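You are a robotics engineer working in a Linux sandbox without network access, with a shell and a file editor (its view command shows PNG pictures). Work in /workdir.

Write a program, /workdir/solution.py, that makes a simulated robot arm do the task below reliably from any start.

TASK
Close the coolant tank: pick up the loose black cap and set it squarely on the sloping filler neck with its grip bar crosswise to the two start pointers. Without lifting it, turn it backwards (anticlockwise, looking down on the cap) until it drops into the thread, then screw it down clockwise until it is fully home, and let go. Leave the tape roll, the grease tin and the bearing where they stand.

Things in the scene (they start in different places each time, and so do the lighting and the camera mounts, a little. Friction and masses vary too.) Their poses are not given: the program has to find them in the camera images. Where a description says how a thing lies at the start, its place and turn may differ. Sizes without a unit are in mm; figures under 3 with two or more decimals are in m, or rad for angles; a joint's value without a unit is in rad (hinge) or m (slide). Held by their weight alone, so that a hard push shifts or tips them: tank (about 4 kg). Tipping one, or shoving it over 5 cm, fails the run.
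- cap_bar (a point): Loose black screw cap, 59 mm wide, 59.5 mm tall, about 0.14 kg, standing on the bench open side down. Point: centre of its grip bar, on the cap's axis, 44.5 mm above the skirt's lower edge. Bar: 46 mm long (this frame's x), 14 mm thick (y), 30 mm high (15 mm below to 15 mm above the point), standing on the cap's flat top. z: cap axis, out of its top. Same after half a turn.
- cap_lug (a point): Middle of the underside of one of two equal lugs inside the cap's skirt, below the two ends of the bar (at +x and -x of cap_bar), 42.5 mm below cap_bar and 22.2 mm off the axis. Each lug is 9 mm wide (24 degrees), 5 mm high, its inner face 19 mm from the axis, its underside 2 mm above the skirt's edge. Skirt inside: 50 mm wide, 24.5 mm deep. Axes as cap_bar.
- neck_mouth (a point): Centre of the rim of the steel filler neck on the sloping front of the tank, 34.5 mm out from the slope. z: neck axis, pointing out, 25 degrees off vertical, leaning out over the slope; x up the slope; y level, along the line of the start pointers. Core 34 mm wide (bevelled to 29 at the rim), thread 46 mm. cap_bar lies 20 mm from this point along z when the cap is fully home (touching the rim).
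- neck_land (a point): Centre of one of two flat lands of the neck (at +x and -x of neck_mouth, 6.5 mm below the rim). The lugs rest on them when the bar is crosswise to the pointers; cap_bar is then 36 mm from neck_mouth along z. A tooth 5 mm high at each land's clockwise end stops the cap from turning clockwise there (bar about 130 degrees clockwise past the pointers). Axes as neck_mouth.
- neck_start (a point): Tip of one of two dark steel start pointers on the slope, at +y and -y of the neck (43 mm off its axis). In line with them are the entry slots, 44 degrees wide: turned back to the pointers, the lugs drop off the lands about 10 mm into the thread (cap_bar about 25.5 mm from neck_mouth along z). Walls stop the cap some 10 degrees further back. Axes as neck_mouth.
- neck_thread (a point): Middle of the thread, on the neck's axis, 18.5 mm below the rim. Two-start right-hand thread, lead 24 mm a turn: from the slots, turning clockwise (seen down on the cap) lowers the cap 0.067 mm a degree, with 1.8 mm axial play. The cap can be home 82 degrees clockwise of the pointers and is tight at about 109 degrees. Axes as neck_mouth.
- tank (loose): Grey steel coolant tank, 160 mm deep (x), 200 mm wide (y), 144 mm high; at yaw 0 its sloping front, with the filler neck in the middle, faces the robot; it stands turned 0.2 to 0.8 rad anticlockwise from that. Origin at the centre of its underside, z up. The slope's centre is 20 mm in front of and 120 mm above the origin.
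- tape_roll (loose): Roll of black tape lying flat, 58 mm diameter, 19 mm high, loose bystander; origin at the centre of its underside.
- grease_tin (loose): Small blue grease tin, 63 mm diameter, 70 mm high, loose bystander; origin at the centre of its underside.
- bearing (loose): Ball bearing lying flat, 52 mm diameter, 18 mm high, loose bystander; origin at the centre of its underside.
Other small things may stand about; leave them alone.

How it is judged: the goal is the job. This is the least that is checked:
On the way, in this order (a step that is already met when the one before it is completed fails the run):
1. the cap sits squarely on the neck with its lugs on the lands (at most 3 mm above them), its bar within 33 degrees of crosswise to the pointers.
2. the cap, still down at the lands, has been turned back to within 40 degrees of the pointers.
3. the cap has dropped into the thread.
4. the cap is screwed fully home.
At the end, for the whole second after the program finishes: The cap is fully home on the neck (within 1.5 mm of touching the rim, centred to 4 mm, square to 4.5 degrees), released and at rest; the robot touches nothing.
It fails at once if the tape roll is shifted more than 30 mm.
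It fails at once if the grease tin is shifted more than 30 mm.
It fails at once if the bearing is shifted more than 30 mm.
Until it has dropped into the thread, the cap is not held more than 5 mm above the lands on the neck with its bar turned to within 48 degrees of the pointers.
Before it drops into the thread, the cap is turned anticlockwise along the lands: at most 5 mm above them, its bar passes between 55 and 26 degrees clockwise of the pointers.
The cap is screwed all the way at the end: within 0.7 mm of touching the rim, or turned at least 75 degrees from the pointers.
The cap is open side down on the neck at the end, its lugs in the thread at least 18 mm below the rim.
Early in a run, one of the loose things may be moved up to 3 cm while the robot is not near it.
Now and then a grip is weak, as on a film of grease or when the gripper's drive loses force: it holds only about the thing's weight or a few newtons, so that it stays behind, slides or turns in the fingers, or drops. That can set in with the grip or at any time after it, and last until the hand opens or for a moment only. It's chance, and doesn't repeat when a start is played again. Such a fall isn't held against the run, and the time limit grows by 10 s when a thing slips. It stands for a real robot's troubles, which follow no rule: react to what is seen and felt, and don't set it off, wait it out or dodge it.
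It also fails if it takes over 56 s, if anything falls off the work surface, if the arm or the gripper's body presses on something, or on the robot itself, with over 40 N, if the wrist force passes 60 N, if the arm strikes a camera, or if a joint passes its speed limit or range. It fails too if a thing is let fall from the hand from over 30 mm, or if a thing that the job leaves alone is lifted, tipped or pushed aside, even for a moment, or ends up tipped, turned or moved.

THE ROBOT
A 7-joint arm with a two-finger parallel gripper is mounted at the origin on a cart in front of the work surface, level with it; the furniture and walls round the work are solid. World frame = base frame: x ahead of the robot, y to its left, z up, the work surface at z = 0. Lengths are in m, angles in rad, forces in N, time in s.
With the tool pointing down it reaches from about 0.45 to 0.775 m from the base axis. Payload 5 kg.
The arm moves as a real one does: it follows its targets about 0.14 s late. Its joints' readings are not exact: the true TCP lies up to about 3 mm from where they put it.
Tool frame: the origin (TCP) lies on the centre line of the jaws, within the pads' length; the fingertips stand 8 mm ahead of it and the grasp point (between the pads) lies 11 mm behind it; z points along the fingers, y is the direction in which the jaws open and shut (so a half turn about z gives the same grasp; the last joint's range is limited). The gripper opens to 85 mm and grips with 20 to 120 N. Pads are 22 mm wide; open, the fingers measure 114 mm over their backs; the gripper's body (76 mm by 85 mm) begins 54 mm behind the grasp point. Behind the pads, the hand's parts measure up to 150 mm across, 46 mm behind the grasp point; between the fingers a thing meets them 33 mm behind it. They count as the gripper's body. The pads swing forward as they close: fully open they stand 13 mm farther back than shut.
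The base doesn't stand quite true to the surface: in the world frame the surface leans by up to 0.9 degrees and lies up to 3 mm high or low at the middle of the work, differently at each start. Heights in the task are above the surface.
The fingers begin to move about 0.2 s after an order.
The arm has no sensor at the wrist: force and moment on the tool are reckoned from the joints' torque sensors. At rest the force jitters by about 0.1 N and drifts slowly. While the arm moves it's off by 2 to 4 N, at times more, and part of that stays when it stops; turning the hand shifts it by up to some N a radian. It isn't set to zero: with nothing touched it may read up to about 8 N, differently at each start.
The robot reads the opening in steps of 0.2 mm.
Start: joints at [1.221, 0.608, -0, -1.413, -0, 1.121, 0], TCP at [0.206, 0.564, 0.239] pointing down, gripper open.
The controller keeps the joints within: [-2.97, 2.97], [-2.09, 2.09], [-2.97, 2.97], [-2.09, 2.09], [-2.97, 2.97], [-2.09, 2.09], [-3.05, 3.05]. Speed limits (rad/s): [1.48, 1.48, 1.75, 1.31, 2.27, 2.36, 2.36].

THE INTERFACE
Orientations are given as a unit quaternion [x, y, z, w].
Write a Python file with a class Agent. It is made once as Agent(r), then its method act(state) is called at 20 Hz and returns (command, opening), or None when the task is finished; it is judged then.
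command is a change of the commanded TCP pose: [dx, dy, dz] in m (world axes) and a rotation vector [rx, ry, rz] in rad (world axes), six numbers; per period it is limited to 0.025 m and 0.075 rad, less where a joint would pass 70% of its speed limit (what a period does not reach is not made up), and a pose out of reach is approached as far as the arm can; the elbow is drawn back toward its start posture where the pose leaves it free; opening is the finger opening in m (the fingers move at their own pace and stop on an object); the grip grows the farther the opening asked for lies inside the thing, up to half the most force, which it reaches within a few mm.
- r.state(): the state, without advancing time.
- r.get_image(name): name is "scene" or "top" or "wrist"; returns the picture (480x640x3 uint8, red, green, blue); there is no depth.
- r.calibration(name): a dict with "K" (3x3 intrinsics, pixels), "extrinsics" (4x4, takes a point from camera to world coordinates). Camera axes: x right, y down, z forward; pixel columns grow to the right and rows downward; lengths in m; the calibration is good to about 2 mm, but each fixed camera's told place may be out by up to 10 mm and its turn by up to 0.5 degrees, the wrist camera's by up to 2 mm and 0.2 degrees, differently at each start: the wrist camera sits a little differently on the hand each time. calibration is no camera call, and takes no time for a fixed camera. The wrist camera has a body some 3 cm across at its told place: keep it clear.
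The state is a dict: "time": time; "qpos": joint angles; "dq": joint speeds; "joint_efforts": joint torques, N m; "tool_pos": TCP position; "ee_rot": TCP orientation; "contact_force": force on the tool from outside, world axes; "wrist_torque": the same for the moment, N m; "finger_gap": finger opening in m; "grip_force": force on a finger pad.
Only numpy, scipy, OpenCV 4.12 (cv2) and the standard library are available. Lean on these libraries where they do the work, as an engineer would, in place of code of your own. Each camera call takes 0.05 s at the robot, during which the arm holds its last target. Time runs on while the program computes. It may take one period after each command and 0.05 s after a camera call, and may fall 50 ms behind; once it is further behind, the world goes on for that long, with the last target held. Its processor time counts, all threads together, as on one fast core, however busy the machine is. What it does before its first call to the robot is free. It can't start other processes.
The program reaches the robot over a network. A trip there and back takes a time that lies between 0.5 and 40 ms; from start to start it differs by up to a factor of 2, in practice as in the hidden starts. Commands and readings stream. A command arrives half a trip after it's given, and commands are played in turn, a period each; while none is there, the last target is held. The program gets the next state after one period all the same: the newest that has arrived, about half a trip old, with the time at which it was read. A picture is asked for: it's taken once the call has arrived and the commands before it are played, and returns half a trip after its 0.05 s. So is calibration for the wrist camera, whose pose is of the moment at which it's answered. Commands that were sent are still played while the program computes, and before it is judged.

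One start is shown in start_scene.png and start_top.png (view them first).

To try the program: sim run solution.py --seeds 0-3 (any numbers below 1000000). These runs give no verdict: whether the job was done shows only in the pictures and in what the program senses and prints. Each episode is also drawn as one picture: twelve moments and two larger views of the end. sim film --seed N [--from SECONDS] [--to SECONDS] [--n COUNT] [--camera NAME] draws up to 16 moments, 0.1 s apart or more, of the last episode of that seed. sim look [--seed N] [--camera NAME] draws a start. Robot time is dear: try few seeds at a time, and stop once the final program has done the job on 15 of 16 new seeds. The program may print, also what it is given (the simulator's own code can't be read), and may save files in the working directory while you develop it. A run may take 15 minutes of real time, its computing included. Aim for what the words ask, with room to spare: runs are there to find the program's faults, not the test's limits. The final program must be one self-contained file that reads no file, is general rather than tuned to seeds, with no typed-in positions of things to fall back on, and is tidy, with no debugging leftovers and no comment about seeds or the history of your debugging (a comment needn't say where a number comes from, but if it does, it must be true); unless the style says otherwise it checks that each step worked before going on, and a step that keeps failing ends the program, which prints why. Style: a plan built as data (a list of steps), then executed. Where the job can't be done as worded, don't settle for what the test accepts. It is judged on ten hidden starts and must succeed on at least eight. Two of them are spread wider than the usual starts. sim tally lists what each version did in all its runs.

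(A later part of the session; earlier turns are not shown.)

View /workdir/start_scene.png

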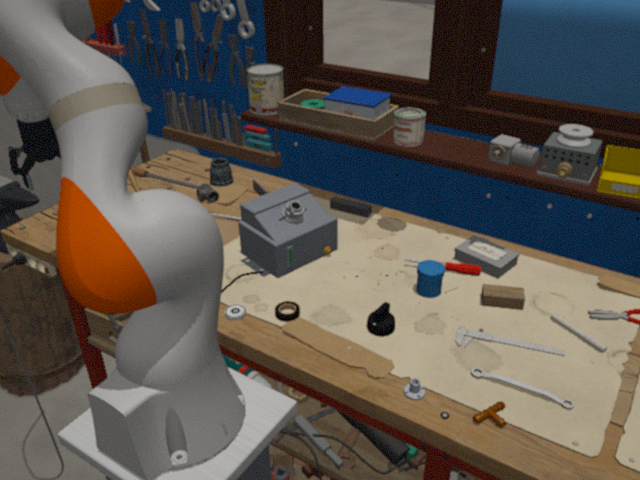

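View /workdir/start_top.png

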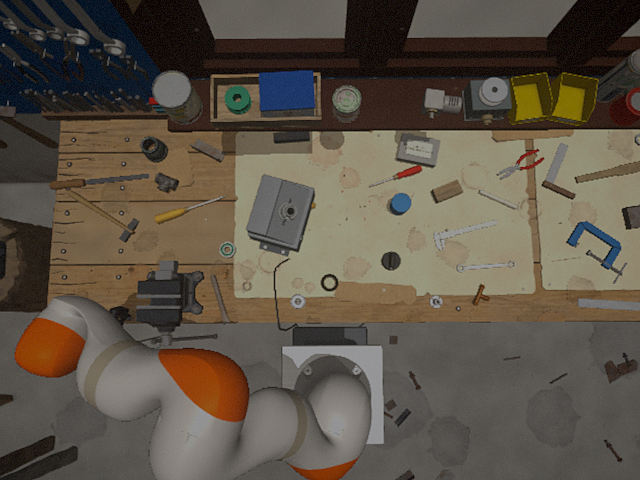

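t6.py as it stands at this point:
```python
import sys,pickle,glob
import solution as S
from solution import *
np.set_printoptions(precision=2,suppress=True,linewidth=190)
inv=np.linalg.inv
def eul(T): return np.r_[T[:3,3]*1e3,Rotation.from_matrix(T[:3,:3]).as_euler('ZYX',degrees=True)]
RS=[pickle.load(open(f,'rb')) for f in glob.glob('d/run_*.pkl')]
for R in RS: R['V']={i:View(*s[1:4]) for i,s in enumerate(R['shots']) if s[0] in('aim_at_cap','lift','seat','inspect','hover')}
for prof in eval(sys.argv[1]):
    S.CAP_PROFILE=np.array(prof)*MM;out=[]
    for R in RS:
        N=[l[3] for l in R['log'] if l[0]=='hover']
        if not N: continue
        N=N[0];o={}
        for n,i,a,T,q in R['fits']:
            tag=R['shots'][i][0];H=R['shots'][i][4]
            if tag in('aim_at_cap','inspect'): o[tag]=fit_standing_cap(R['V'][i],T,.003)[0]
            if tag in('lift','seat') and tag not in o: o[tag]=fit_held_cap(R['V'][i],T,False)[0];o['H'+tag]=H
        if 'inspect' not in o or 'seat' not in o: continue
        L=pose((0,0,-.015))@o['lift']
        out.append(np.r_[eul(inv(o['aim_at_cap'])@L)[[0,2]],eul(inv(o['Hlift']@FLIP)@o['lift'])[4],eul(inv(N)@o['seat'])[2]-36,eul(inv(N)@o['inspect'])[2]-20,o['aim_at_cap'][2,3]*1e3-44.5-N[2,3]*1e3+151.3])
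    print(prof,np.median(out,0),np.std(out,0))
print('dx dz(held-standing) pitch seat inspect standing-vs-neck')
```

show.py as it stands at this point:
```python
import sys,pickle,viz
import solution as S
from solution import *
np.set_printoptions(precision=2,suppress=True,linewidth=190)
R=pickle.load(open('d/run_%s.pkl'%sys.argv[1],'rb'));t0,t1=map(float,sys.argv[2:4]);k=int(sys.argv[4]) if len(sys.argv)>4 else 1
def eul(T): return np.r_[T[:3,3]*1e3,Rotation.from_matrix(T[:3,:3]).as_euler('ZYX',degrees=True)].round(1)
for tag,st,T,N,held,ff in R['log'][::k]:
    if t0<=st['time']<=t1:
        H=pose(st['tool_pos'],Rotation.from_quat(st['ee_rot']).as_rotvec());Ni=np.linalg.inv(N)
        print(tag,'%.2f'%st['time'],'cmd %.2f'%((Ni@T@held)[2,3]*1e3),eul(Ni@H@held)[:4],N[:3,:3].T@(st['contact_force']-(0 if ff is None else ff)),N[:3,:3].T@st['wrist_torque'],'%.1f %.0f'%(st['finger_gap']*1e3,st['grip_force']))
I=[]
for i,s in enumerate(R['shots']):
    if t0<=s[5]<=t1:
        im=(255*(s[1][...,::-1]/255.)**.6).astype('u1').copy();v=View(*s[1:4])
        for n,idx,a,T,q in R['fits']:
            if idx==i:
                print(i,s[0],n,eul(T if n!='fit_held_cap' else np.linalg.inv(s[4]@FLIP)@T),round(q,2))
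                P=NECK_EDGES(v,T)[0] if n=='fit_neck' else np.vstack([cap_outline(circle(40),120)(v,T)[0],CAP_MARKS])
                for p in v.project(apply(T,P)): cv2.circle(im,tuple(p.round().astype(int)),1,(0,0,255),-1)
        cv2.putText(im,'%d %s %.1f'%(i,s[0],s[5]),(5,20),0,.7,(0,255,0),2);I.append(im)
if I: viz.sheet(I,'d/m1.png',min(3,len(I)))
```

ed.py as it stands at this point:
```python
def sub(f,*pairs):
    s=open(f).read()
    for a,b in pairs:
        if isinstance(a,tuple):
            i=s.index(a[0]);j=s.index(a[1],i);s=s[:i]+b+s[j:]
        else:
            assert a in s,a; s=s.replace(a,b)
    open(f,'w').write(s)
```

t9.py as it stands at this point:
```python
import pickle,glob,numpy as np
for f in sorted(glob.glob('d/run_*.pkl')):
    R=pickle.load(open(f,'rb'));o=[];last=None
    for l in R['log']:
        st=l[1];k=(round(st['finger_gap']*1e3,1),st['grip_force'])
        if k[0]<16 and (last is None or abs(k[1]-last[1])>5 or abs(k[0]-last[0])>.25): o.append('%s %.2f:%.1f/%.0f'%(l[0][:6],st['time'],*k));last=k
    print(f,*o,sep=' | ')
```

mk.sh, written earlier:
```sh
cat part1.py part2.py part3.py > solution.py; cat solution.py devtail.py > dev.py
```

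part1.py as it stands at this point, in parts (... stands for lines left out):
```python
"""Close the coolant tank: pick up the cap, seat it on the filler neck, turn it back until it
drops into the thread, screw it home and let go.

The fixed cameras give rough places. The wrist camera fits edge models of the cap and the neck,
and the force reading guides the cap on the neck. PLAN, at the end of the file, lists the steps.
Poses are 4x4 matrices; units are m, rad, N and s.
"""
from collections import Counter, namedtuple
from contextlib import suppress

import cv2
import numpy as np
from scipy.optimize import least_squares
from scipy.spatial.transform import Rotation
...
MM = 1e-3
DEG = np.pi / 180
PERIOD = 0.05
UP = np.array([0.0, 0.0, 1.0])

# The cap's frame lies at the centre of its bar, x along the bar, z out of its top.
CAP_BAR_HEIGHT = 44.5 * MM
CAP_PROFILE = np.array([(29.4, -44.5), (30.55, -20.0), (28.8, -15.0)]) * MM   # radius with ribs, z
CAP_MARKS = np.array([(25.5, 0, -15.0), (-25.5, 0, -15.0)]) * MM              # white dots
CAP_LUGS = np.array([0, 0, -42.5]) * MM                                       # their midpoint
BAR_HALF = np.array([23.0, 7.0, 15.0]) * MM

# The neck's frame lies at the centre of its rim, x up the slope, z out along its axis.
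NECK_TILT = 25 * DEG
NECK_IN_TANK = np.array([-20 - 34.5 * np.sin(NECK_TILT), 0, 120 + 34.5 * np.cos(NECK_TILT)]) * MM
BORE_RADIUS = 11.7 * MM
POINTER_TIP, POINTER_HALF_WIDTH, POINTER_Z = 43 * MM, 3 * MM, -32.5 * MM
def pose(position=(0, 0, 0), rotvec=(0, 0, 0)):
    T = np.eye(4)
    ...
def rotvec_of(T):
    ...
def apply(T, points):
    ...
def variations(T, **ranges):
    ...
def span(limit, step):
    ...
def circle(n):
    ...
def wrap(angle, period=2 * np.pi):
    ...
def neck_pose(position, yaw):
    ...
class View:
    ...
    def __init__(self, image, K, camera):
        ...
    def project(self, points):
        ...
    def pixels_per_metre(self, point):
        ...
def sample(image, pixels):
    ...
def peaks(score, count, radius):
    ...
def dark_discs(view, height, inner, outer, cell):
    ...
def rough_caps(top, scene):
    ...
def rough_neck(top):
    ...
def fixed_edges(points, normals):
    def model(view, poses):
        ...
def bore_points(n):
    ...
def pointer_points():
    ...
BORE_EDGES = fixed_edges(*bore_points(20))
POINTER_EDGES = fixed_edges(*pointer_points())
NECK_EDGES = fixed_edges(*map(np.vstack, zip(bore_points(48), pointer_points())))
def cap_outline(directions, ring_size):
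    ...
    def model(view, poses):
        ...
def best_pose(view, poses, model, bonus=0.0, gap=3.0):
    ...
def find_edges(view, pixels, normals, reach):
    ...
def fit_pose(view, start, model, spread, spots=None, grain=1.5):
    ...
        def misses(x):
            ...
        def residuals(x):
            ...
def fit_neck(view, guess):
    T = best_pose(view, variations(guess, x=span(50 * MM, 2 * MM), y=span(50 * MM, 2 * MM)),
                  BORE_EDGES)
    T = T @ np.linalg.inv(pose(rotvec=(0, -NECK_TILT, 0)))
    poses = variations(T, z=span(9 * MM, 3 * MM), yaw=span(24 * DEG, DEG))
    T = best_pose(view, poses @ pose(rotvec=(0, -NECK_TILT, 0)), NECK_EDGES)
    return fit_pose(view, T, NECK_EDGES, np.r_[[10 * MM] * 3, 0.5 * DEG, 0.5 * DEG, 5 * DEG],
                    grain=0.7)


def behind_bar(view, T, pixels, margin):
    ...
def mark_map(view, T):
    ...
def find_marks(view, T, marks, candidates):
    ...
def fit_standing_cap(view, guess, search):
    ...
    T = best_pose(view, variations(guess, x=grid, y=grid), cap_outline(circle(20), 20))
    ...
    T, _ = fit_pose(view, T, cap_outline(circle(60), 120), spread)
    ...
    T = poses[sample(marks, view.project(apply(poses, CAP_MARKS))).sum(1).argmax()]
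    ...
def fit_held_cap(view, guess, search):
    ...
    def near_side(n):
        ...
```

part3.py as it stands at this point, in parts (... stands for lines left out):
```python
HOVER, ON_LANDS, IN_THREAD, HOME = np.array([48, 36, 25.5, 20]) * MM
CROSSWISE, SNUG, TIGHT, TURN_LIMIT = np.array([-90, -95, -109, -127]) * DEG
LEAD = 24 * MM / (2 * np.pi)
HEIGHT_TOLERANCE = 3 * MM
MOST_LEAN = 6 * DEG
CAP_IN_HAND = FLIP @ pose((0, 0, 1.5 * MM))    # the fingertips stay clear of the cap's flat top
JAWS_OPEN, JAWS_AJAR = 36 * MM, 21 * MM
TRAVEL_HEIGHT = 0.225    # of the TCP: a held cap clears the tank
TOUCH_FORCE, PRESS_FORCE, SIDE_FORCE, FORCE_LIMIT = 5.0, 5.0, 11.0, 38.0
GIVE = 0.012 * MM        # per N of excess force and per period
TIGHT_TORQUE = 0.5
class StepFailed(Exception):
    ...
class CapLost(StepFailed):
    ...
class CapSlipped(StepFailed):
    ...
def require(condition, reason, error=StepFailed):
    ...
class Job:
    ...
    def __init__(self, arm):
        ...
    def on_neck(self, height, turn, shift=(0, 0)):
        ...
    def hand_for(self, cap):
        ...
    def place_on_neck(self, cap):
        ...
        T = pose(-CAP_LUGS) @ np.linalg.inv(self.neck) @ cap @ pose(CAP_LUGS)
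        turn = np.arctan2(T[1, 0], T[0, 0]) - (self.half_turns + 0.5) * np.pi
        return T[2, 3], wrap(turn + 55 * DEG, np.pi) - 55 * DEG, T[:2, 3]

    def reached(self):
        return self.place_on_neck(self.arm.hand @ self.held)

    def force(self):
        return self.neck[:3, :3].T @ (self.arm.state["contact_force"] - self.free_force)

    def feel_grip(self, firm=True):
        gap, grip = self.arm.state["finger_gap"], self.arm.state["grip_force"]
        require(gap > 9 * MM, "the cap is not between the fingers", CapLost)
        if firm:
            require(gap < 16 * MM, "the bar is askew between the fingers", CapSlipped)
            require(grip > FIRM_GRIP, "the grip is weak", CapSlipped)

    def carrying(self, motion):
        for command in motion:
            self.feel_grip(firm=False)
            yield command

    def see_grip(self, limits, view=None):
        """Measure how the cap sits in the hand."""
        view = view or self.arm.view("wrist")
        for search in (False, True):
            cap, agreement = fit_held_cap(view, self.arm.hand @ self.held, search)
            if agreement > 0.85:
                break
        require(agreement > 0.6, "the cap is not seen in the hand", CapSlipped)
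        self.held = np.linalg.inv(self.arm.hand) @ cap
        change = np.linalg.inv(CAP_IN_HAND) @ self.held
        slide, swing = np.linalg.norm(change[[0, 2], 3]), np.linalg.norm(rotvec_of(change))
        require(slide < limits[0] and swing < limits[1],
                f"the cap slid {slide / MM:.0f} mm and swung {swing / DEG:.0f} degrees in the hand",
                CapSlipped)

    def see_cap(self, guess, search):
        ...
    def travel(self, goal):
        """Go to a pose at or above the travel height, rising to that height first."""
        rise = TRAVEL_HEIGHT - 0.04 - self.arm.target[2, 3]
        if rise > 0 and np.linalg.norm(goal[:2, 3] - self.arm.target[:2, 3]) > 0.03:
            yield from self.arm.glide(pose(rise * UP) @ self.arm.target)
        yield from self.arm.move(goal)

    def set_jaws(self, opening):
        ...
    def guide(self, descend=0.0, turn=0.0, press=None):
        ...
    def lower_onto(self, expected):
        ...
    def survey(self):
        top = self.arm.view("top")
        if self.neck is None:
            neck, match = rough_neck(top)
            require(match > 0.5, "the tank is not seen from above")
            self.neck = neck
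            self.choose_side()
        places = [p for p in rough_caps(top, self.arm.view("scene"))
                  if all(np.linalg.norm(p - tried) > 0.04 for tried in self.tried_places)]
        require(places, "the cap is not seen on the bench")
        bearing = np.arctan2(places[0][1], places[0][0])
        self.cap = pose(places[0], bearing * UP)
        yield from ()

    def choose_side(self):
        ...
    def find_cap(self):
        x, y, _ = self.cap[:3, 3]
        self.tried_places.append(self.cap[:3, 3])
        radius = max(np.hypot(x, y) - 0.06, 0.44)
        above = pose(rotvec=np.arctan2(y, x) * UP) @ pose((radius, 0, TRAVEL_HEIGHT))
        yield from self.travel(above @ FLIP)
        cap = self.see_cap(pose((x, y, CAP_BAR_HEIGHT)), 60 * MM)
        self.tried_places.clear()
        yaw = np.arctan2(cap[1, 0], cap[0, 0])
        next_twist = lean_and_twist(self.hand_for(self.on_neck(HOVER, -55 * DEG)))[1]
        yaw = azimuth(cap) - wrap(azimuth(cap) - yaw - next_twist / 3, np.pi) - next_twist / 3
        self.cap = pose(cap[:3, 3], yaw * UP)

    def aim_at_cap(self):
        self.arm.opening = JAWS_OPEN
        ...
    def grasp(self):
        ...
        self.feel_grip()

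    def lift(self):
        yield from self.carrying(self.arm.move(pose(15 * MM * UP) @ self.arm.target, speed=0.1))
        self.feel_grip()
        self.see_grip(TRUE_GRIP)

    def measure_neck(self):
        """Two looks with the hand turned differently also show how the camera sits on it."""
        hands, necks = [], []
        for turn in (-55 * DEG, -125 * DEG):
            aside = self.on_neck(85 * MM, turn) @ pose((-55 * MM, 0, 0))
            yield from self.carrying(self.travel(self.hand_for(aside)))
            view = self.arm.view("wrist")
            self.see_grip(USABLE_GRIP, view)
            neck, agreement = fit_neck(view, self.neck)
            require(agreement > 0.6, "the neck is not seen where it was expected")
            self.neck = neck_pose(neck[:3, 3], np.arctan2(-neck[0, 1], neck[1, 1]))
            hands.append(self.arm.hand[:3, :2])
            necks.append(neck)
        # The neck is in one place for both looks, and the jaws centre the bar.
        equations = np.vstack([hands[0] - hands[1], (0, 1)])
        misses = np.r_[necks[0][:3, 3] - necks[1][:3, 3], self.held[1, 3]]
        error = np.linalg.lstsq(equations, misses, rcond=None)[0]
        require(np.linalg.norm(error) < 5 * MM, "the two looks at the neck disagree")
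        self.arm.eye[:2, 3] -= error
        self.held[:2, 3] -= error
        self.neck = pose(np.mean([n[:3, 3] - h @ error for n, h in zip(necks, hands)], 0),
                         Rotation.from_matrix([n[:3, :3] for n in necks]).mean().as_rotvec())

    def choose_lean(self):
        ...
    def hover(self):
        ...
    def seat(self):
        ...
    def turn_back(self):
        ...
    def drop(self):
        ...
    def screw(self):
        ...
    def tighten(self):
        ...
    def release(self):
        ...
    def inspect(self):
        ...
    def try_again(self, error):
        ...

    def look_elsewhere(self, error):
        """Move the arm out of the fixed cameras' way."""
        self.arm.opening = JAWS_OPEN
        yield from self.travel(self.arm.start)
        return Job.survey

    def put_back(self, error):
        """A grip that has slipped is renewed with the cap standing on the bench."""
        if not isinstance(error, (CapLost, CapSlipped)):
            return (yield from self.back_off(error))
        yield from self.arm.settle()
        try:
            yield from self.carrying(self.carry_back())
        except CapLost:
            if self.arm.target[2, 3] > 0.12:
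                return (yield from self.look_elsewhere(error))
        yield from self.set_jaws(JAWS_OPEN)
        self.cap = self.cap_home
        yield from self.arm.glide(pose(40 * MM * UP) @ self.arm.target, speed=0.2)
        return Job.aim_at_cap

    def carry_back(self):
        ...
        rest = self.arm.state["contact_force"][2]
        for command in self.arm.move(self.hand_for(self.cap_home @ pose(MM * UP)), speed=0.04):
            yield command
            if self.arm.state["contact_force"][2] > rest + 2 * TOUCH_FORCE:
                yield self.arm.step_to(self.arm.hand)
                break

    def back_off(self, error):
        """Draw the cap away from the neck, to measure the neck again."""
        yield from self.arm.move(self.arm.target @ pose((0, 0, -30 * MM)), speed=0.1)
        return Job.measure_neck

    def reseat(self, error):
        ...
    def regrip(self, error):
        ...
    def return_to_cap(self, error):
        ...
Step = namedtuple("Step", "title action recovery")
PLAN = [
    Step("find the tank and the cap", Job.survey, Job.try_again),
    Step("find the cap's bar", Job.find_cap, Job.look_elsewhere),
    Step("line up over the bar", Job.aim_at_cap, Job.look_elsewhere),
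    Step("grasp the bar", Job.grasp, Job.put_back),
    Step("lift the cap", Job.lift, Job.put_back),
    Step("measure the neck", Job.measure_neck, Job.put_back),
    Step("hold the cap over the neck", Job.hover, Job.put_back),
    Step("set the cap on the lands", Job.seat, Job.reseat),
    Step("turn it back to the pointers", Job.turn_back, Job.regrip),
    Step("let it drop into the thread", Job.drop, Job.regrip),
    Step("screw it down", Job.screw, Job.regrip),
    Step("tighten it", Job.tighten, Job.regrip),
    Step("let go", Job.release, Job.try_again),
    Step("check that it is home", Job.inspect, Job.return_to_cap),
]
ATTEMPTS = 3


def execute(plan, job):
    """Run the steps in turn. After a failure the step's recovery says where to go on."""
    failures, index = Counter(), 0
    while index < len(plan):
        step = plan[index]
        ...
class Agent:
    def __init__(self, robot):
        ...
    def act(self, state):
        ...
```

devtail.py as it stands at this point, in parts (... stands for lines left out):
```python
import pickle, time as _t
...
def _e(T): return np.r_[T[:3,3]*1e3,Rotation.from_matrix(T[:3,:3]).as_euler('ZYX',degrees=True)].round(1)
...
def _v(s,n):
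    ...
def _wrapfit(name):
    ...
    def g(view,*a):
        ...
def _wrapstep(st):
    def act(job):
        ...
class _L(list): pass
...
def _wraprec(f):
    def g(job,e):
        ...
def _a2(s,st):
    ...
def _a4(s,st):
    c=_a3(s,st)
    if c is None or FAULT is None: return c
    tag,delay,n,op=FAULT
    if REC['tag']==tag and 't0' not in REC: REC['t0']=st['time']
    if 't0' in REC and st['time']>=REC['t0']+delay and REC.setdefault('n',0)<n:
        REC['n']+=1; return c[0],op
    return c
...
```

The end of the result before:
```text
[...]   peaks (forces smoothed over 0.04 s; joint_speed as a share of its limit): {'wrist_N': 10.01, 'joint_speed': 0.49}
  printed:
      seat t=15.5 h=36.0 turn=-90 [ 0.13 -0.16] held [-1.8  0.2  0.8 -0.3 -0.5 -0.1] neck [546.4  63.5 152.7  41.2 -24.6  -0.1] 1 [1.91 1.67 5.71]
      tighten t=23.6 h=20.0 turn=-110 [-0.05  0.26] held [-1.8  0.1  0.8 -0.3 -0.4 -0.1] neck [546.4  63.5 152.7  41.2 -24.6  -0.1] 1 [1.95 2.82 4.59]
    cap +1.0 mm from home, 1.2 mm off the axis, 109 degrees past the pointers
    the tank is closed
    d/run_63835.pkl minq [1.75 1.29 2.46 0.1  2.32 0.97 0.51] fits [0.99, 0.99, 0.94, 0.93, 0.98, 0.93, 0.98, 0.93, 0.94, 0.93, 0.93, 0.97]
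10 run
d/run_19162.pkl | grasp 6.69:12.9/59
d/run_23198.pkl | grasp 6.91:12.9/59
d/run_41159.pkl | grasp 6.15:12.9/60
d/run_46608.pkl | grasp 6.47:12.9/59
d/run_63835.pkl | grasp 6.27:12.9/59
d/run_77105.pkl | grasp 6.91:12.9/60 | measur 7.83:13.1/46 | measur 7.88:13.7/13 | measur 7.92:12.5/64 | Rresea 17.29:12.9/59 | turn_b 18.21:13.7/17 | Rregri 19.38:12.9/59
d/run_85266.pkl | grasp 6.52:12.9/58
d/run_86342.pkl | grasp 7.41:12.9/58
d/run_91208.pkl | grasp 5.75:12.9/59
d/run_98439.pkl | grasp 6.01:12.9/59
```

```bash
cd /workdir; python3 t6.py "[[(29.4,-44.5),(30.55,-20),(28.8,-15)],[(29.45,-44.5),(30.45,-20),(29.0,-15)],[(29.5,-44.5),(30.5,-21),(29.1,-15)],[(29.4,-44.5),(30.5,-21),(29.15,-15)]]"; python3 show.py 41159 8 12 100 | tail -4; cp d/m1.png d/m2.png; python3 show.py 23198 0 8 100|tail -4; python3 -c "
import cv2,numpy as np
a=cv2.imread('d/m2.png');b=cv2.imread('d/m1.png')[-480:,:1280];c=cv2.imread('d/m1.png')[:480,640:]
cv2.imwrite('d/m1.png',np.vstack([a[:480,:1280],c,b]))"
```

View /workdir/d/m1.png

```text
[(29.4, -44.5), (30.55, -20), (28.8, -15)] [-0.45 -0.88 -0.21 -0.83  0.4   1.66] [0.26 0.36 0.35 0.56 0.63 2.54]
[(29.45, -44.5), (30.45, -20), (29.0, -15)] [-0.21 -0.11 -0.05 -0.3   0.18  1.43] [0.24 0.29 0.36 0.55 0.58 2.49]
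[(29.5, -44.5), (30.5, -21), (29.1, -15)] [-0.04  0.42  0.11 -0.06 -0.03  1.27] [0.26 0.38 0.37 0.57 0.52 2.46]
[(29.4, -44.5), (30.5, -21), (29.15, -15)] [-0.09  0.22 -0.12 -0.15 -0.05  1.2 ] [0.31 0.46 0.36 0.52 0.52 2.47]
dx dz(held-standing) pitch seat inspect standing-vs-neck
measure_neck 10.37 cmd 77.32 [  57.    22.1   77.2 -143.6] [-10.42   8.58  -0.01] [-0.34  0.26 -0.69] 12.9 59
5 measure_neck fit_held_cap [-0.1  0.1  0.5 -0.3 -0.2 -0.1] 0.93
5 measure_neck fit_neck [500.5  22.4 153.   44.1 -25.3   0.4] 0.77
Traceback (most recent call last):
ValueError: not enough values to unpack (expected 2, got 0)

During handling of the above exception, another exception occurred:

Traceback (most recent call last):
  File "/workdir/show.py", line 9, in <module>
    H=pose(st['tool_pos'],Rotation.from_quat(st['ee_rot']).as_rotvec());Ni=np.linalg.inv(N)
                                                                           ~~~~~~~~~~~~~^^^
numpy.linalg.LinAlgError: 0-dimensional array given. Array must be at least two-dimensional
Traceback (most recent call last):
  File "<string>", line 4, in <module>
    cv2.imwrite('d/m1.png',np.vstack([a[:480,:1280],c,b]))
                           ~~~~~~~~~^^^^^^^^^^^^^^^^^^^^^
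ValueError: all the input array dimensions except for the concatenation axis must match exactly, but along dimension 1, the array at index 0 has size 640 and the array at index 1 has size 0
```

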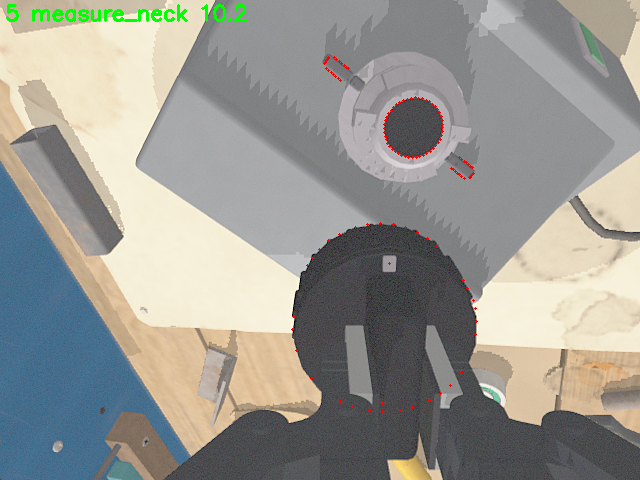

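```bash
cd /workdir; python3 - <<'E'
from ed import sub
sub('part1.py',("[(29.4, -44.5), (30.55, -20.0), (28.8, -15.0)]) * MM   # radius with ribs, z","[(29.45, -44.5), (30.5, -21), (29.1, -15)]) * MM    # radius with ribs, z"),
("yaw=span(24 * DEG, DEG)","yaw=span(18 * DEG, DEG)"))
sub('part3.py',
(("    def carrying(self","    def see_grip"),'''    def carrying(self, motion, firm=False):
        """A motion that stops when the cap is gone or, if firm, when the grip has gone weak."""
        grips = deque([FIRM_GRIP], maxlen=3)
        for command in motion:
            yield command
            self.feel_grip(firm=False)
            grips.append(self.arm.state["grip_force"])
            require(not firm or max(grips) >= FIRM_GRIP, "the grip is weak", CapSlipped)

'''),
("yield from self.arm.glide(pose(rise * UP) @ self.arm.target)","yield from self.arm.glide(pose(rise * UP) @ self.arm.target, speed=0.18)"),
("@ self.arm.target, speed=0.1))\n        self.feel_grip()","@ self.arm.target, speed=0.05))\n        self.feel_grip()"),
("        self.cap = pose(cap[:3, 3], yaw * UP)\n","""        self.cap = pose(cap[:3, 3], yaw * UP)
        require(np.linalg.norm(wrist_of(self.cap @ FLIP)) > NEAREST_WRIST - 3 * MM,
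                "the cap is too near the base to reach")
"""),
(("    def measure_neck(self):","        # The neck is in one place"),'''    def see_neck(self, turn):
        """Look at the neck past the held cap, again and from farther off if the view is poor."""
        bar = self.neck[:3, :2].T @ self.on_neck(0, turn)[:3, 0]
        for height, aside in np.array([(85, 55), (95, 65), (130, 85), (85, 55)]) * MM:
            self.choose_lean(height, turn, -aside * bar)
            hand = self.hand_for(self.on_neck(height, turn, -aside * bar))
            yield from self.carrying(self.travel(hand), firm=True)
            view = self.arm.view("wrist")
            self.see_grip(USABLE_GRIP, view)
            neck, agreement = fit_neck(view, self.neck)
            surprise = np.linalg.norm(neck[:3, 3] - self.neck[:3, 3])
            if agreement > 0.5:
                self.neck = neck_pose(neck[:3, 3], np.arctan2(-neck[0, 1], neck[1, 1]))
            if agreement > (0.65 if surprise < 20 * MM else 0.9):
                return neck
        raise StepFailed("the neck is not seen where it was expected")

    def measure_neck(self):
        """Two looks with the hand turned differently also show how the camera sits on it."""
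        hands, necks = [], []
        for turn in (-55 * DEG, -125 * DEG):
            necks.append((yield from self.see_neck(turn)))
            hands.append(self.arm.hand[:3, :2])
'''),
(("    def put_back","    def back_off"),'''    def look_for_fallen(self, error):
        """A cap that fell may stand on its old place or on the neck, right under the hand."""
        self.held = CAP_IN_HAND
        yield from self.set_jaws(JAWS_OPEN)
        if self.over_home(0.06):
            self.cap = self.cap_home
            yield from self.arm.glide(pose(30 * MM * UP) @ self.arm.target, speed=0.2)
            return Job.aim_at_cap
        if np.linalg.norm(self.reached()[2]) < 20 * MM:
            yield from self.arm.move(self.hand_for(self.on_neck(100 * MM, CROSSWISE)))
            with suppress(CapLost):
                self.cap = self.see_cap(self.on_neck(ON_LANDS, CROSSWISE), 10 * MM)
                return (yield from self.return_to_cap(error))
        return (yield from self.look_elsewhere(error))

    def put_back(self, error):
        """A grip that has slipped is renewed with the cap standing on something."""
        if not isinstance(error, (CapLost, CapSlipped)):
            return (yield from self.back_off(error))
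        height, _, shift = self.reached()
        if isinstance(error, CapSlipped) and np.linalg.norm(shift) < 5 * MM and height < 45 * MM:
            return (yield from self.regrip(error))
        with suppress(CapLost):
            self.feel_grip(firm=False)
            yield from self.carrying(self.carry_back())
        return (yield from self.look_for_fallen(error))

    def carry_back(self):
        if np.linalg.norm(self.reached()[2]) < 20 * MM:
            yield from self.arm.glide(self.arm.target @ pose((0, 0, -25 * MM)), speed=0.06)
        if not self.over_home(0.03):
            yield from self.arm.glide(self.cap_home @ pose((0, 0, 0.16)) @ FLIP)
        if self.arm.target[2, 3] > self.cap_home[2, 3] + 35 * MM:
            yield from self.arm.glide(self.cap_home @ pose((0, 0, 30 * MM)) @ FLIP, speed=0.18)
        yield from self.arm.settle()
        with suppress(CapSlipped):
            self.see_grip(TRUE_GRIP)
        rest = self.arm.state["contact_force"][2]
        for command in self.arm.move(self.hand_for(self.cap_home @ pose(2 * MM * UP)), speed=0.03):
            yield command
            if self.arm.state["contact_force"][2] > rest + 2 * TOUCH_FORCE:
                yield self.arm.step_to(self.arm.hand)
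                break

'''),
("    def force(self):","    def over_home(self, within):\n        return np.linalg.norm(self.arm.target[:2, 3] - self.cap_home[:2, 3]) < within\n\n    def force(self):"),
("ATTEMPTS = 3\n","ATTEMPTS = 4\n"),
)
sub('part1.py',("Counter, namedtuple","Counter, deque, namedtuple"))
sub('devtail.py',("    tag,delay,n,op=FAULT\n","    tag,delay,n,op=FAULT\n    if c[1]>0 and REC.get('n'): REC['n']=1e9\n"))
E
sh mk.sh; rm d/run_*; F='grep -v ^......\(drop\|screw\|measure\)\|drawn\|^1.run\|printed'
for x in "29 measure_neck 0.4 999 0.0138" "30 measure_neck 2.3 999 0.0138" "31 hover 1.5 6 0.02" ; do set -- $x; sed "s/^FAULT=None/FAULT=('$2',$3,$4,$5)/" dev.py > dev2.py; sim run dev2.py --seeds $1 | $F | cut -c1-220; done
sed 's/^            self.neck = neck$/            self.neck = pose((-0.03,-0.03,0)) @ neck/' dev.py > dev2.py; sim run dev2.py --seeds 32 | $F| cut -c1-220;  python3 t9.py
```

```text
seed 29: ran (35.74 s, 0.05 s of it while the program computed)
  peaks (forces smoothed over 0.04 s; joint_speed as a share of its limit): {'wrist_N': 8.83, 'joint_speed': 0.47}
    8.2 s: failed to measure the neck: the grip is weak
      seat t=24.7 h=36.0 turn=-90 [ 0.18 -0.03] held [ 1.1 -0.2  1.8 -0.   0.9 -0.1] neck [576.2  26.  152.   49.5 -23.8  -0.2] 1 [-0.08 -0.16  3.65]
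      tighten t=32.8 h=20.2 turn=-110 [ 0.21 -0.13] held [ 1.2 -0.2  2.  -0.1  0.9 -0.2] neck [576.2  26.  152.   49.5 -23.8  -0.2] 1 [5.25 0.7  4.72]
    cap +0.1 mm from home, 0.4 mm off the axis, 110 degrees past the pointers
    the tank is closed
    d/run_740.pkl minq [1.75 1.26 2.46 0.25 2.36 0.97 0.67] fits [1.0, 1.0, 0.94, 0.94, 1.0, 0.94, 0.94, 1.0, 0.94, 0.9, 0.94, 0.93, 0.94, 0.93, 1.0]
seed 30: ran (48.08 s)
  peaks (forces smoothed over 0.04 s; joint_speed as a share of its limit): {'wrist_N': 11.97, 'joint_speed': 0.5}
    9.6 s: failed to measure the neck: the grip is weak
    18.6 s: failed to lift the cap: the grip is weak
    34.8 s: failed to set the cap on the lands: the cap slid 5 mm and swung 3 degrees in the hand
      seat t=36.7 h=36.0 turn=-90 [-1.28 -0.22] held [0.4 0.  2.9 0.  0.8 0.1] neck [515.9  88.9 149.4  60.7 -24.3  -0.4] 1 [-4.07  1.74 10.57]
      tighten t=45.2 h=20.3 turn=-117 [-0.2  -0.09] held [ 0.5 -0.   3.1 -0.1  0.8  0.2] neck [515.9  88.9 149.4  60.7 -24.3  -0.4] 1 [-2.04  1.48  7.35]
    cap -0.6 mm from home, 0.6 mm off the axis, 117 degrees past the pointers
    the tank is closed
    d/run_67690.pkl minq [1.75 1.35 2.46 0.11 2.31 0.97 0.8 ] fits [1.0, 0.99, 0.95, 0.95, 0.99, 0.95, 0.99, 0.95, 0.94, 0.93, 0.96, 0.93, 0.94, 0.97, 0.94, 0.95, 0.95, 0.97, 0.94, 0.92, 0.99]
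seed 31: ran (32.63 s, 0.05 s of it while the program computed)
  peaks (forces smoothed over 0.04 s; joint_speed as a share of its limit): {'wrist_N': 8.06, 'joint_speed': 0.48}
    15.8 s: failed to set the cap on the lands: the cap is not between the fingers
    21.2 s: failed to set the cap on the lands: the cap is not between the fingers
    26.3 s: failed to set the cap on the lands: the cap is not between the fingers
    31.3 s: failed to set the cap on the lands: the cap is not between the fingers
    giving up after 4 attempts to set the cap on the lands
    d/run_93681.pkl minq [1.75 1.33 2.44 0.17 2.51 0.97 0.73] fits [0.78, 1.0, 0.98, 0.94, 1.0, 0.93, 0.99, 0.97, 0.42, 0.25, 0.32, 0.21, 0.31, 0.16, 0.36, 0.16, 0.34, 0.13, 0.34, 0.11, 0.35, 0.13, 0.32, 0.16, 0.29, 0.13
seed 32: ran (28.03 s, 0.05 s of it while the program computed)
  peaks (forces smoothed over 0.04 s; joint_speed as a share of its limit): {'wrist_N': 10.77, 'joint_speed': 0.51}
      seat t=16.6 h=36.0 turn=-90 [0.13 0.07] held [-0.3  0.   1.9 -0.5  0.2 -0.1] neck [512.8  65.3 153.1  51.  -24.5  -0. ] 1 [1.51 1.29 6.08]
      tighten t=25.1 h=20.1 turn=-118 [0.19 0.18] held [-0.3  0.   2.  -0.5  0.2 -0.2] neck [512.8  65.3 153.1  51.  -24.5  -0. ] 1 [-0.02  1.75  5.32]
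    cap +0.1 mm from home, 0.5 mm off the axis, 117 degrees past the pointers
    the tank is closed
    d/run_31429.pkl minq [1.75 1.32 2.4  0.01 2.29 0.97 0.64] fits [1.0, 0.99, 0.93, 0.94, 1.0, 0.94, 1.0, 0.95, 0.93, 0.95, 0.93, 1.0]
d/run_31429.pkl | grasp 6.96:12.9/59
d/run_67690.pkl | grasp 5.99:12.9/58 | measur 9.46:13.9/11 | grasp 17.73:12.9/58 | lift 17.98:13.5/25 | lift 18.02:13.7/18 | grasp 23.15:12.9/58 | lift 23.40:13.5/28 | lift 23.45:13.7/21 | Rresea 36.27:12.9/59
d/run_740.pkl | grasp 6.51:12.9/59 | measur 8.07:13.9/11 | grasp 14.13:12.9/59
d/run_93681.pkl | grasp 7.44:12.9/59 | seat 15.39:13.5/32 | seat 15.79:15.2/0 | seat 15.84:7.9/0 | Rresea 15.95:0.0/0 | Rresea 16.20:4.6/0 | Rresea 16.25:12.2/0 | Rresea 17.30:8.9/0 | Rresea 17.35:1.5/0 | Rresea 17.40:0.0/0 | Rresea 17.81:4.6/0 | Rresea 17.86:12.2/0 | Rresea 18.56:8.9/0 | Rresea 18.61:1.5/0 | Rresea 18.66:0.0/0 | Rresea 19.07:4.6/0 | Rresea 19.12:12.2/0 | Rresea 19.82:8.9/0 | Rresea 19.88:1.5/0 | Rresea 19.93:0.0/0 | Rresea 20.33:4.6/0 | Rresea 20.38:12.2/0 | Rresea 21.08:8.9/0 | Rresea 21.13:1.5/0 | Rresea 21.18:0.0/0 | Rresea 21.59:4.6/0 | Rresea 21.64:12.2/0 | Rresea 22.34:8.9/0 | Rresea 22.39:1.5/0 | Rresea 22.44:0.0/0 | Rresea 22.85:4.6/0 | Rresea 22.90:12.2/0 | Rresea 23.60:8.9/0 | Rresea 23.65:1.5/0 | Rresea 23.70:0.0/0 | Rresea 24.12:4.6/0 | Rresea 24.17:12.2/0 | Rresea 24.87:8.9/0 | Rresea 24.92:1.5/0 | Rresea 24.97:0.0/0 | Rresea 25.38:4.6/0 | Rresea 25.43:12.2/0 | Rresea 26.12:8.9/0 | Rresea 26.18:1.5/0 | Rresea 26.23:0.0/0 | Rresea 26.63:4.6/0 | Rresea 26.68:12.2/0 | Rresea 27.38:8.9/0 | Rresea 27.43:1.5/0 | Rresea 27.48:0.0/0 | Rresea 27.90:4.6/0 | Rresea 27.95:12.2/0 | Rresea 28.65:8.9/0 | Rresea 28.70:1.5/0 | Rresea 28.75:0.0/0 | Rresea 29.17:4.6/0 | Rresea 29.22:12.2/0 | Rresea 29.92:8.9/0 | Rresea 29.97:1.5/0 | Rresea 30.02:0.0/0 | Rresea 30.43:4.6/0 | Rresea 30.48:12.2/0 | Rresea 31.18:8.9/0 | Rresea 31.23:1.5/0 | Rresea 31.27:0.0/0
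```

```bash
cd /workdir; python3 show.py 93681 13.8 16.3 2 | cut -c1-130; cp d/m1.png d/m2.png; python3 show.py 67690 9 32 8 | cut -c1-130; python3 show.py 93681 0.5 7 100|tail -3
```

View /workdir/d/m2.png

View /workdir/d/m1.png

```text
hover 13.88 cmd 84.18 [ 43.  -33.1  84.7 144.6] [-6.57  6.28  2.45] [ 0.05  0.67 -0.06] 12.9 58
hover 13.97 cmd 82.39 [ 42.  -32.3  84.2 145.4] [-6.83  5.66  0.38] [ 0.18  0.81 -0.12] 12.9 58
hover 14.07 cmd 79.34 [ 38.9 -29.9  82.7 148.1] [-7.08  4.97  0.41] [ 0.14  0.8  -0.15] 12.9 58
hover 14.18 cmd 75.78 [ 33.2 -25.7  80.2 152.7] [-5.6   5.98  2.73] [0.05 0.57 0.07] 12.9 58
hover 14.28 cmd 72.19 [ 26.1 -20.2  76.9 158.5] [-6.63  4.46  1.02] [ 0.11  0.71 -0.01] 12.9 58
hover 14.38 cmd 68.79 [ 18.4 -14.3  73.4 164.8] [-6.88  5.89  0.51] [0.21 0.77 0.16] 12.9 58
hover 14.47 cmd 66.31 [ 11.   -8.6  70.  170.8] [-7.54  6.63  0.07] [0.27 0.8  0.25] 12.9 58
hover 14.57 cmd 65.19 [  5.1  -4.   67.3 175.6] [-6.32  4.87 -0.64] [0.22 0.79 0.21] 12.9 58
hover 14.68 cmd 65.00 [  1.7  -1.4  65.8 178.4] [-7.86  4.08  0.17] [0.16 0.79 0.12] 12.9 58
hover 14.78 cmd 52.25 [  0.4  -0.5  64.3 179.6] [-6.39  4.46  2.6 ] [0.18 0.69 0.23] 12.9 58
hover 14.88 cmd 48.00 [  0.1  -0.2  56.4 179.9] [-9.32  3.38  1.66] [0.08 0.68 0.09] 12.9 58
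hover 14.97 cmd 48.00 [ -0.    0.1  50.2 180. ] [-11.52   5.28  -0.86] [0.22 0.98 0.16] 12.9 58
hover 15.07 cmd 48.00 [ -0.1   0.1  48.5 180. ] [-10.58   3.87  -0.24] [0.16 0.96 0.1 ] 12.9 58
hover 15.18 cmd 48.00 [ -0.1   0.1  48.1 180. ] [-10.71   3.8   -0.17] [0.16 0.97 0.07] 12.9 58
seat 15.34 cmd 47.55 [ -0.1  -0.   48.3 179.9] [ 0.36 -0.04  0.18] [0.16 0.94 0.08] 12.9 58
seat 15.44 cmd 46.65 [ -0.1  -0.   47.8 180. ] [1.08 1.04 1.49] [0.22 0.79 0.18] 19.3 0
seat 15.54 cmd 45.75 [  0.    0.   46.9 180. ] [1.33 1.22 1.7 ] [0.25 0.79 0.18] 20.1 0
seat 15.64 cmd 44.85 [ -0.    0.   46.1 180. ] [2.11 1.92 1.2 ] [0.26 0.77 0.29] 20.1 0
seat 15.74 cmd 43.95 [ -0.    0.   45.2 180. ] [1.39 0.94 1.76] [0.2  0.76 0.18] 20.1 0
seat 15.84 cmd 43.05 [  -0.     0.    44.3 -180. ] [1.25 1.12 1.01] [0.22 0.81 0.2 ] 7.9 0
Rreseat 16.00 cmd 44.28 [ -0.    0.1  43.5 180. ] [1.09 0.53 1.17] [0.19 0.79 0.13] 0.0 0
Rreseat 16.10 cmd 44.28 [ -0.  -0.  44. 180.] [ 0.94 -0.05  1.62] [0.16 0.8  0.08] 0.0 0
Rreseat 16.20 cmd 44.28 [   0.     0.    44.2 -180. ] [0.98 0.22 1.64] [0.17 0.79 0.11] 4.6 0
Rreseat 16.30 cmd 44.28 [  -0.     0.    44.3 -180. ] [0.97 0.06 1.5 ] [0.17 0.8  0.08] 19.5 0
7 hover fit_held_cap [-0.7  0.4  1.9 -0.5  0.9 -0.1] 0.97
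8 Rreseat fit_held_cap [-2.4  1.3  3.9 -2.   1.  -0.1] 0.42
8 Rreseat fit_held_cap [-13.8   0.9  -6.1  -5.3  28.8  -2.4] 0.25
measure_neck 9.11 cmd 127.85 [-152.1  -38.9  135.1 -100.5] [-1.51 -5.27  3.51] [-0.14 -0.7  -1.05] 12.9 58
measure_neck 9.51 cmd 107.12 [ -71.2  -21.5  113.9 -118.1] [-1.8  -5.22  3.47] [-0.27 -0.48 -1.02] 13.9 9
Rput_back 9.91 cmd 112.77 [ -43.   -12.   107.4 -124.3] [ 1.3  -4.16  3.11] [-0.28 -0.36 -0.68] 13.9 9
Rput_back 10.31 cmd 138.63 [-107.7  -31.7  129.5 -109.5] [-0.18 -4.66  3.21] [-0.19 -0.49 -0.84] 13.9 9
Rput_back 10.71 cmd 165.45 [-185.1  -42.2  156.2  -92.7] [-1.27 -4.61  2.91] [-0.07 -0.66 -0.91] 13.9 9
Rput_back 11.11 cmd 183.54 [-254.3  -40.2  180.1  -78.8] [-2.6  -3.52  2.29] [ 0.06 -0.5  -0.69] 13.9 9
Rput_back 11.51 cmd 170.04 [-266.7  -39.1  180.   -76.6] [ 0.69 -4.69  4.81] [ 0.12 -0.94 -0.98] 13.9 9
Rput_back 11.91 cmd 109.19 [-289.8  -39.2  130.5  -76.6] [-0.71 -3.6   1.26] [ 0.04 -0.44 -0.72] 13.9 9
Rput_back 12.31 cmd 66.63 [-315.8  -38.9   74.7  -76.6] [-0.71 -5.25  1.91] [ 0.07 -0.81 -1.06] 13.9 9
Rput_back 12.71 cmd 65.99 [-319.9  -39.    66.   -76.6] [-1.31 -2.73  2.53] [ 0.11 -0.71 -0.5 ] 13.9 9
Rput_back 13.17 cmd 61.62 [-320.7  -39.1   64.3  -76.7] [-1.58 -3.17  2.35] [ 0.09 -0.63 -0.59] 13.9 9
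Rput_back 13.57 cmd 51.18 [-325.4  -39.1   54.7  -76.6] [-0.13 -4.4   2.58] [ 0.07 -0.74 -0.88] 13.9 9
Rput_back 13.97 cmd 41.06 [-330.5  -39.1   44.3  -76.4] [-0.06 -2.63  3.47] [ 0.16 -0.91 -0.53] 13.9 9
Rput_back 14.37 cmd 38.77 [-333.2  -39.1   38.9  -76.4] [-1.08 -4.73  3.69] [ 0.13 -0.94 -0.9 ] 13.9 9
Rput_back 14.77 cmd 38.06 [-334.3  -39.2   38.1  -76. ] [ 0.3  -4.49  5.23] [ 0.16 -1.05 -0.9 ] 25.9 0
Rput_back 15.17 cmd 57.89 [-331.5  -39.1   44.   -76. ] [-0.36 -4.26  1.83] [ 0.04 -0.57 -0.86] 36.1 0
aim_at_cap 15.57 cmd 95.75 [-315.8  -39.1   77.2  -76.1] [ 0.65 -3.39  3.04] [ 0.1  -0.7  -0.73] 36.1 0
aim_at_cap 15.97 cmd 97.22 [-306.1  -39.2   97.1  -76.3] [ 1.06 -4.64  3.01] [ 0.04 -0.62 -0.96] 36.1 0
grasp 16.43 cmd 81.99 [-308.6  -39.2   91.8  -76.3] [ 2.68 -4.07  4.14] [ 0.07 -0.69 -0.91] 36.1 0
grasp 16.82 cmd 43.35 [-325.3  -39.    55.6  -76.2] [ 0.99 -5.44  2.18] [ 0.   -0.49 -1.11] 36.1 0
grasp 17.23 cmd 36.66 [-334.   -38.7   36.9  -76.2] [ 0.23 -3.59  4.71] [ 0.14 -0.96 -0.72] 36.1 0
grasp 17.62 cmd 36.66 [-334.1  -38.8   36.7  -76.2] [ 0.28 -3.43  4.79] [ 0.16 -0.98 -0.7 ] 23.9 0
lift 18.02 cmd 41.27 [-333.6  -38.7   37.8  -76.2] [ 0.18 -4.38  3.69] [ 0.14 -1.03 -0.92] 13.7 18
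lift 18.43 cmd 50.25 [-328.2  -38.8   49.4  -76.2] [-0.79 -3.57  1.69] [ 0.05 -0.47 -0.69] 13.7 17
Rput_back 18.82 cmd 50.25 [-327.8  -38.7   50.2  -76.2] [-1.14 -3.37  1.79] [ 0.06 -0.55 -0.63] 13.7 17
Rput_back 19.29 cmd 45.28 [-328.1  -38.7   48.3  -76.3] [-1.93 -4.55  3.08] [ 0.08 -0.79 -0.85] 13.7 17
Rput_back 19.69 cmd 38.50 [-332.6  -38.7   39.7  -76.2] [-0.12 -3.86  1.61] [ 0.04 -0.58 -0.76] 13.7 17
Rput_back 20.09 cmd 37.88 [-334.4  -38.8   37.9  -76. ] [-0.18 -4.03  2.63] [ 0.07 -0.74 -0.79] 13.7 17
Rput_back 20.49 cmd 41.66 [-334.3  -38.8   38.1  -76. ] [ 0.19 -3.92  3.18] [ 0.08 -0.74 -0.79] 36.1 0
aim_at_cap 20.89 cmd 81.00 [-321.3  -38.9   65.8  -76. ] [ 0.94 -5.27  0.56] [-0.02 -0.44 -1.11] 36.1 0
aim_at_cap 21.29 cmd 96.93 [-306.2  -38.8   96.5  -76.2] [-0.4  -3.51  4.34] [ 0.13 -0.82 -0.68] 36.1 0
grasp 21.75 cmd 90.27 [-306.7  -38.8   95.5  -76.2] [ 0.4  -4.65  4.5 ] [ 0.08 -0.75 -0.93] 36.1 0
grasp 22.15 cmd 51.82 [-320.8  -38.7   65.4  -76.1] [ 1.04 -5.19  4.92] [ 0.12 -1.   -1.06] 36.1 0
grasp 22.55 cmd 36.66 [-333.6  -38.3   37.9  -76.1] [-1.38 -3.93  3.74] [ 0.12 -0.82 -0.72] 36.1 0
grasp 22.95 cmd 36.66 [-334.2  -38.4   36.7  -76.1] [-1.32 -4.28  4.52] [ 0.12 -0.87 -0.82] 36.1 0
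lift 23.35 cmd 37.96 [-334.1  -38.5   36.9  -76.1] [-1.91 -4.53  5.76] [ 0.09 -0.68 -0.82] 12.9 58
lift 23.75 cmd 50.17 [-329.1  -38.4   47.5  -76.1] [-0.59 -3.57  3.69] [ 0.13 -0.85 -0.69] 13.7 20
measure_neck 24.21 cmd 51.50 [-326.7  -38.3   50.9  -76.3] [-1.52 -3.48  3.02] [ 0.13 -0.8  -0.64] 13.7 20
measure_neck 24.61 cmd 93.48 [-316.   -38.3   73.8  -76.3] [ 0.3  -4.2   0.62] [ 0.01 -0.45 -0.88] 13.7 20
measure_neck 25.01 cmd 153.50 [-287.9  -38.5  134.1  -76.3] [ 0.14 -5.08  2.68] [ 0.07 -0.72 -1.03] 13.7 20
measure_neck 25.41 cmd 166.86 [-272.8  -38.4  166.3  -76.3] [ 0.24 -4.29  3.95] [ 0.11 -0.93 -0.86] 13.7 20
measure_neck 25.81 cmd 152.28 [-242.3  -41.2  159.1  -82.1] [-0.88 -2.72  3.04] [ 0.05 -0.69 -0.54] 13.7 20
measure_neck 26.21 cmd 130.63 [-162.3  -39.7  137.9  -98.2] [ 1.06 -6.43  3.52] [-0.11 -0.71 -1.19] 13.7 20
measure_neck 26.61 cmd 109.71 [ -81.2  -24.2  116.6 -115.7] [-0.84 -6.12  3.01] [-0.19 -0.41 -1.09] 13.7 20
measure_neck 27.01 cmd 90.69 [  -3.2    5.2   96.7 -133.5] [-2.7  -5.16  4.55] [-0.51 -0.44 -1.03] 13.7 20
measure_neck 27.41 cmd 85.00 [  43.3   30.5   85.4 -144.5] [ 0.53 -3.86  4.96] [-0.69 -0.07 -0.37] 13.7 20
measure_neck 27.88 cmd 96.37 [  27.5   10.1   96.5 -139.9] [-0.94 -5.28  4.7 ] [-0.62 -0.12 -0.67] 13.7 20
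measure_neck 28.27 cmd 93.25 [  30.4    3.    94.5 -152.5] [-1.19 -5.34  3.5 ] [-0.51  0.18 -0.54] 13.7 20
measure_neck 28.68 cmd 89.25 [  36.4  -11.3   90.6 -178.3] [-4.   -4.59  5.1 ] [-0.95  0.37 -0.68] 13.7 20
measure_neck 29.07 cmd 85.54 [ 42.5 -25.6  86.6 155.8] [-2.91 -4.6   3.27] [-0.48  0.81 -0.06] 13.7 20
measure_neck 29.48 cmd 85.00 [ 45.  -31.4  85.  145.2] [-3.1  -3.81  2.97] [-0.38  0.89  0.04] 13.7 20
hover 29.93 cmd 82.80 [ 43.4 -29.7  84.7 145.7] [-4.28 -4.54  4.92] [-0.67  0.95 -0.2 ] 13.7 20
hover 30.33 cmd 68.88 [ 19.  -13.1  73.6 164.9] [-3.7  -5.59  4.18] [-0.6   0.69 -0.27] 13.7 20
hover 30.73 cmd 52.25 [  0.5  -0.4  64.3 179.6] [-3.32 -5.02  4.91] [-0.41  0.45 -0.44] 13.7 19
hover 31.13 cmd 48.00 [ -0.    0.1  48.1 180. ] [-1.22 -6.19  3.38] [-0.46  0.57 -0.09] 13.7 19
hover 31.59 cmd 48.00 [  -0.3    0.    47.8 -180. ] [-1.77 -7.01  3.75] [-0.46  0.64 -0.11] 13.7 19
5 Rput_back fit_held_cap [ 0.1  0.7  2.6 -0.5 -0.3  0. ] 0.95
6 aim_at_cap fit_standing_cap [ 432.9 -241.5   43.3   -8.8   -0.     0.2] 0.99
7 Rput_back fit_held_cap [ 0.1  0.7  2.5 -0.4 -0.4  0. ] 0.95
8 aim_at_cap fit_standing_cap [ 432.6 -241.4   43.3   -8.7   -0.    -0. ] 0.99
9 lift fit_held_cap [ 0.1  0.7  2.5 -0.4 -0.4  0. ] 0.95
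10 measure_neck fit_held_cap [ 0.3  0.7  2.8 -0.3 -0.3  0. ] 0.94
10 measure_neck fit_neck [516.7  90.9 148.4  60.7 -24.4  -0.6] 0.93
11 measure_neck fit_held_cap [ 0.3  0.8  2.8 -0.3 -0.4  0.1] 0.96
11 measure_neck fit_neck [517.7  89.1 148.4  60.7 -24.1  -0.2] 0.93
12 hover fit_held_cap [ 3.1 -0.2  1.6 -0.2 -3.7  0.1] 0.94
13 hover fit_held_cap [ 3.2 -0.1  1.9 -0.2 -3.7  0.2] 0.97
aim_at_cap 5.22 cmd 159.74 [-427.7   75.   165.1  149.4] [-6.12  5.54  3.78] [ 0.15  0.25 -0.15] 36.1 0
2 find_cap fit_standing_cap [ 418.7 -274.    44.8   41.6   -0.2    0. ] 0.78
3 aim_at_cap fit_standing_cap [ 418.1 -272.4   43.3 -137.     0.4   -0.1] 1.0
```

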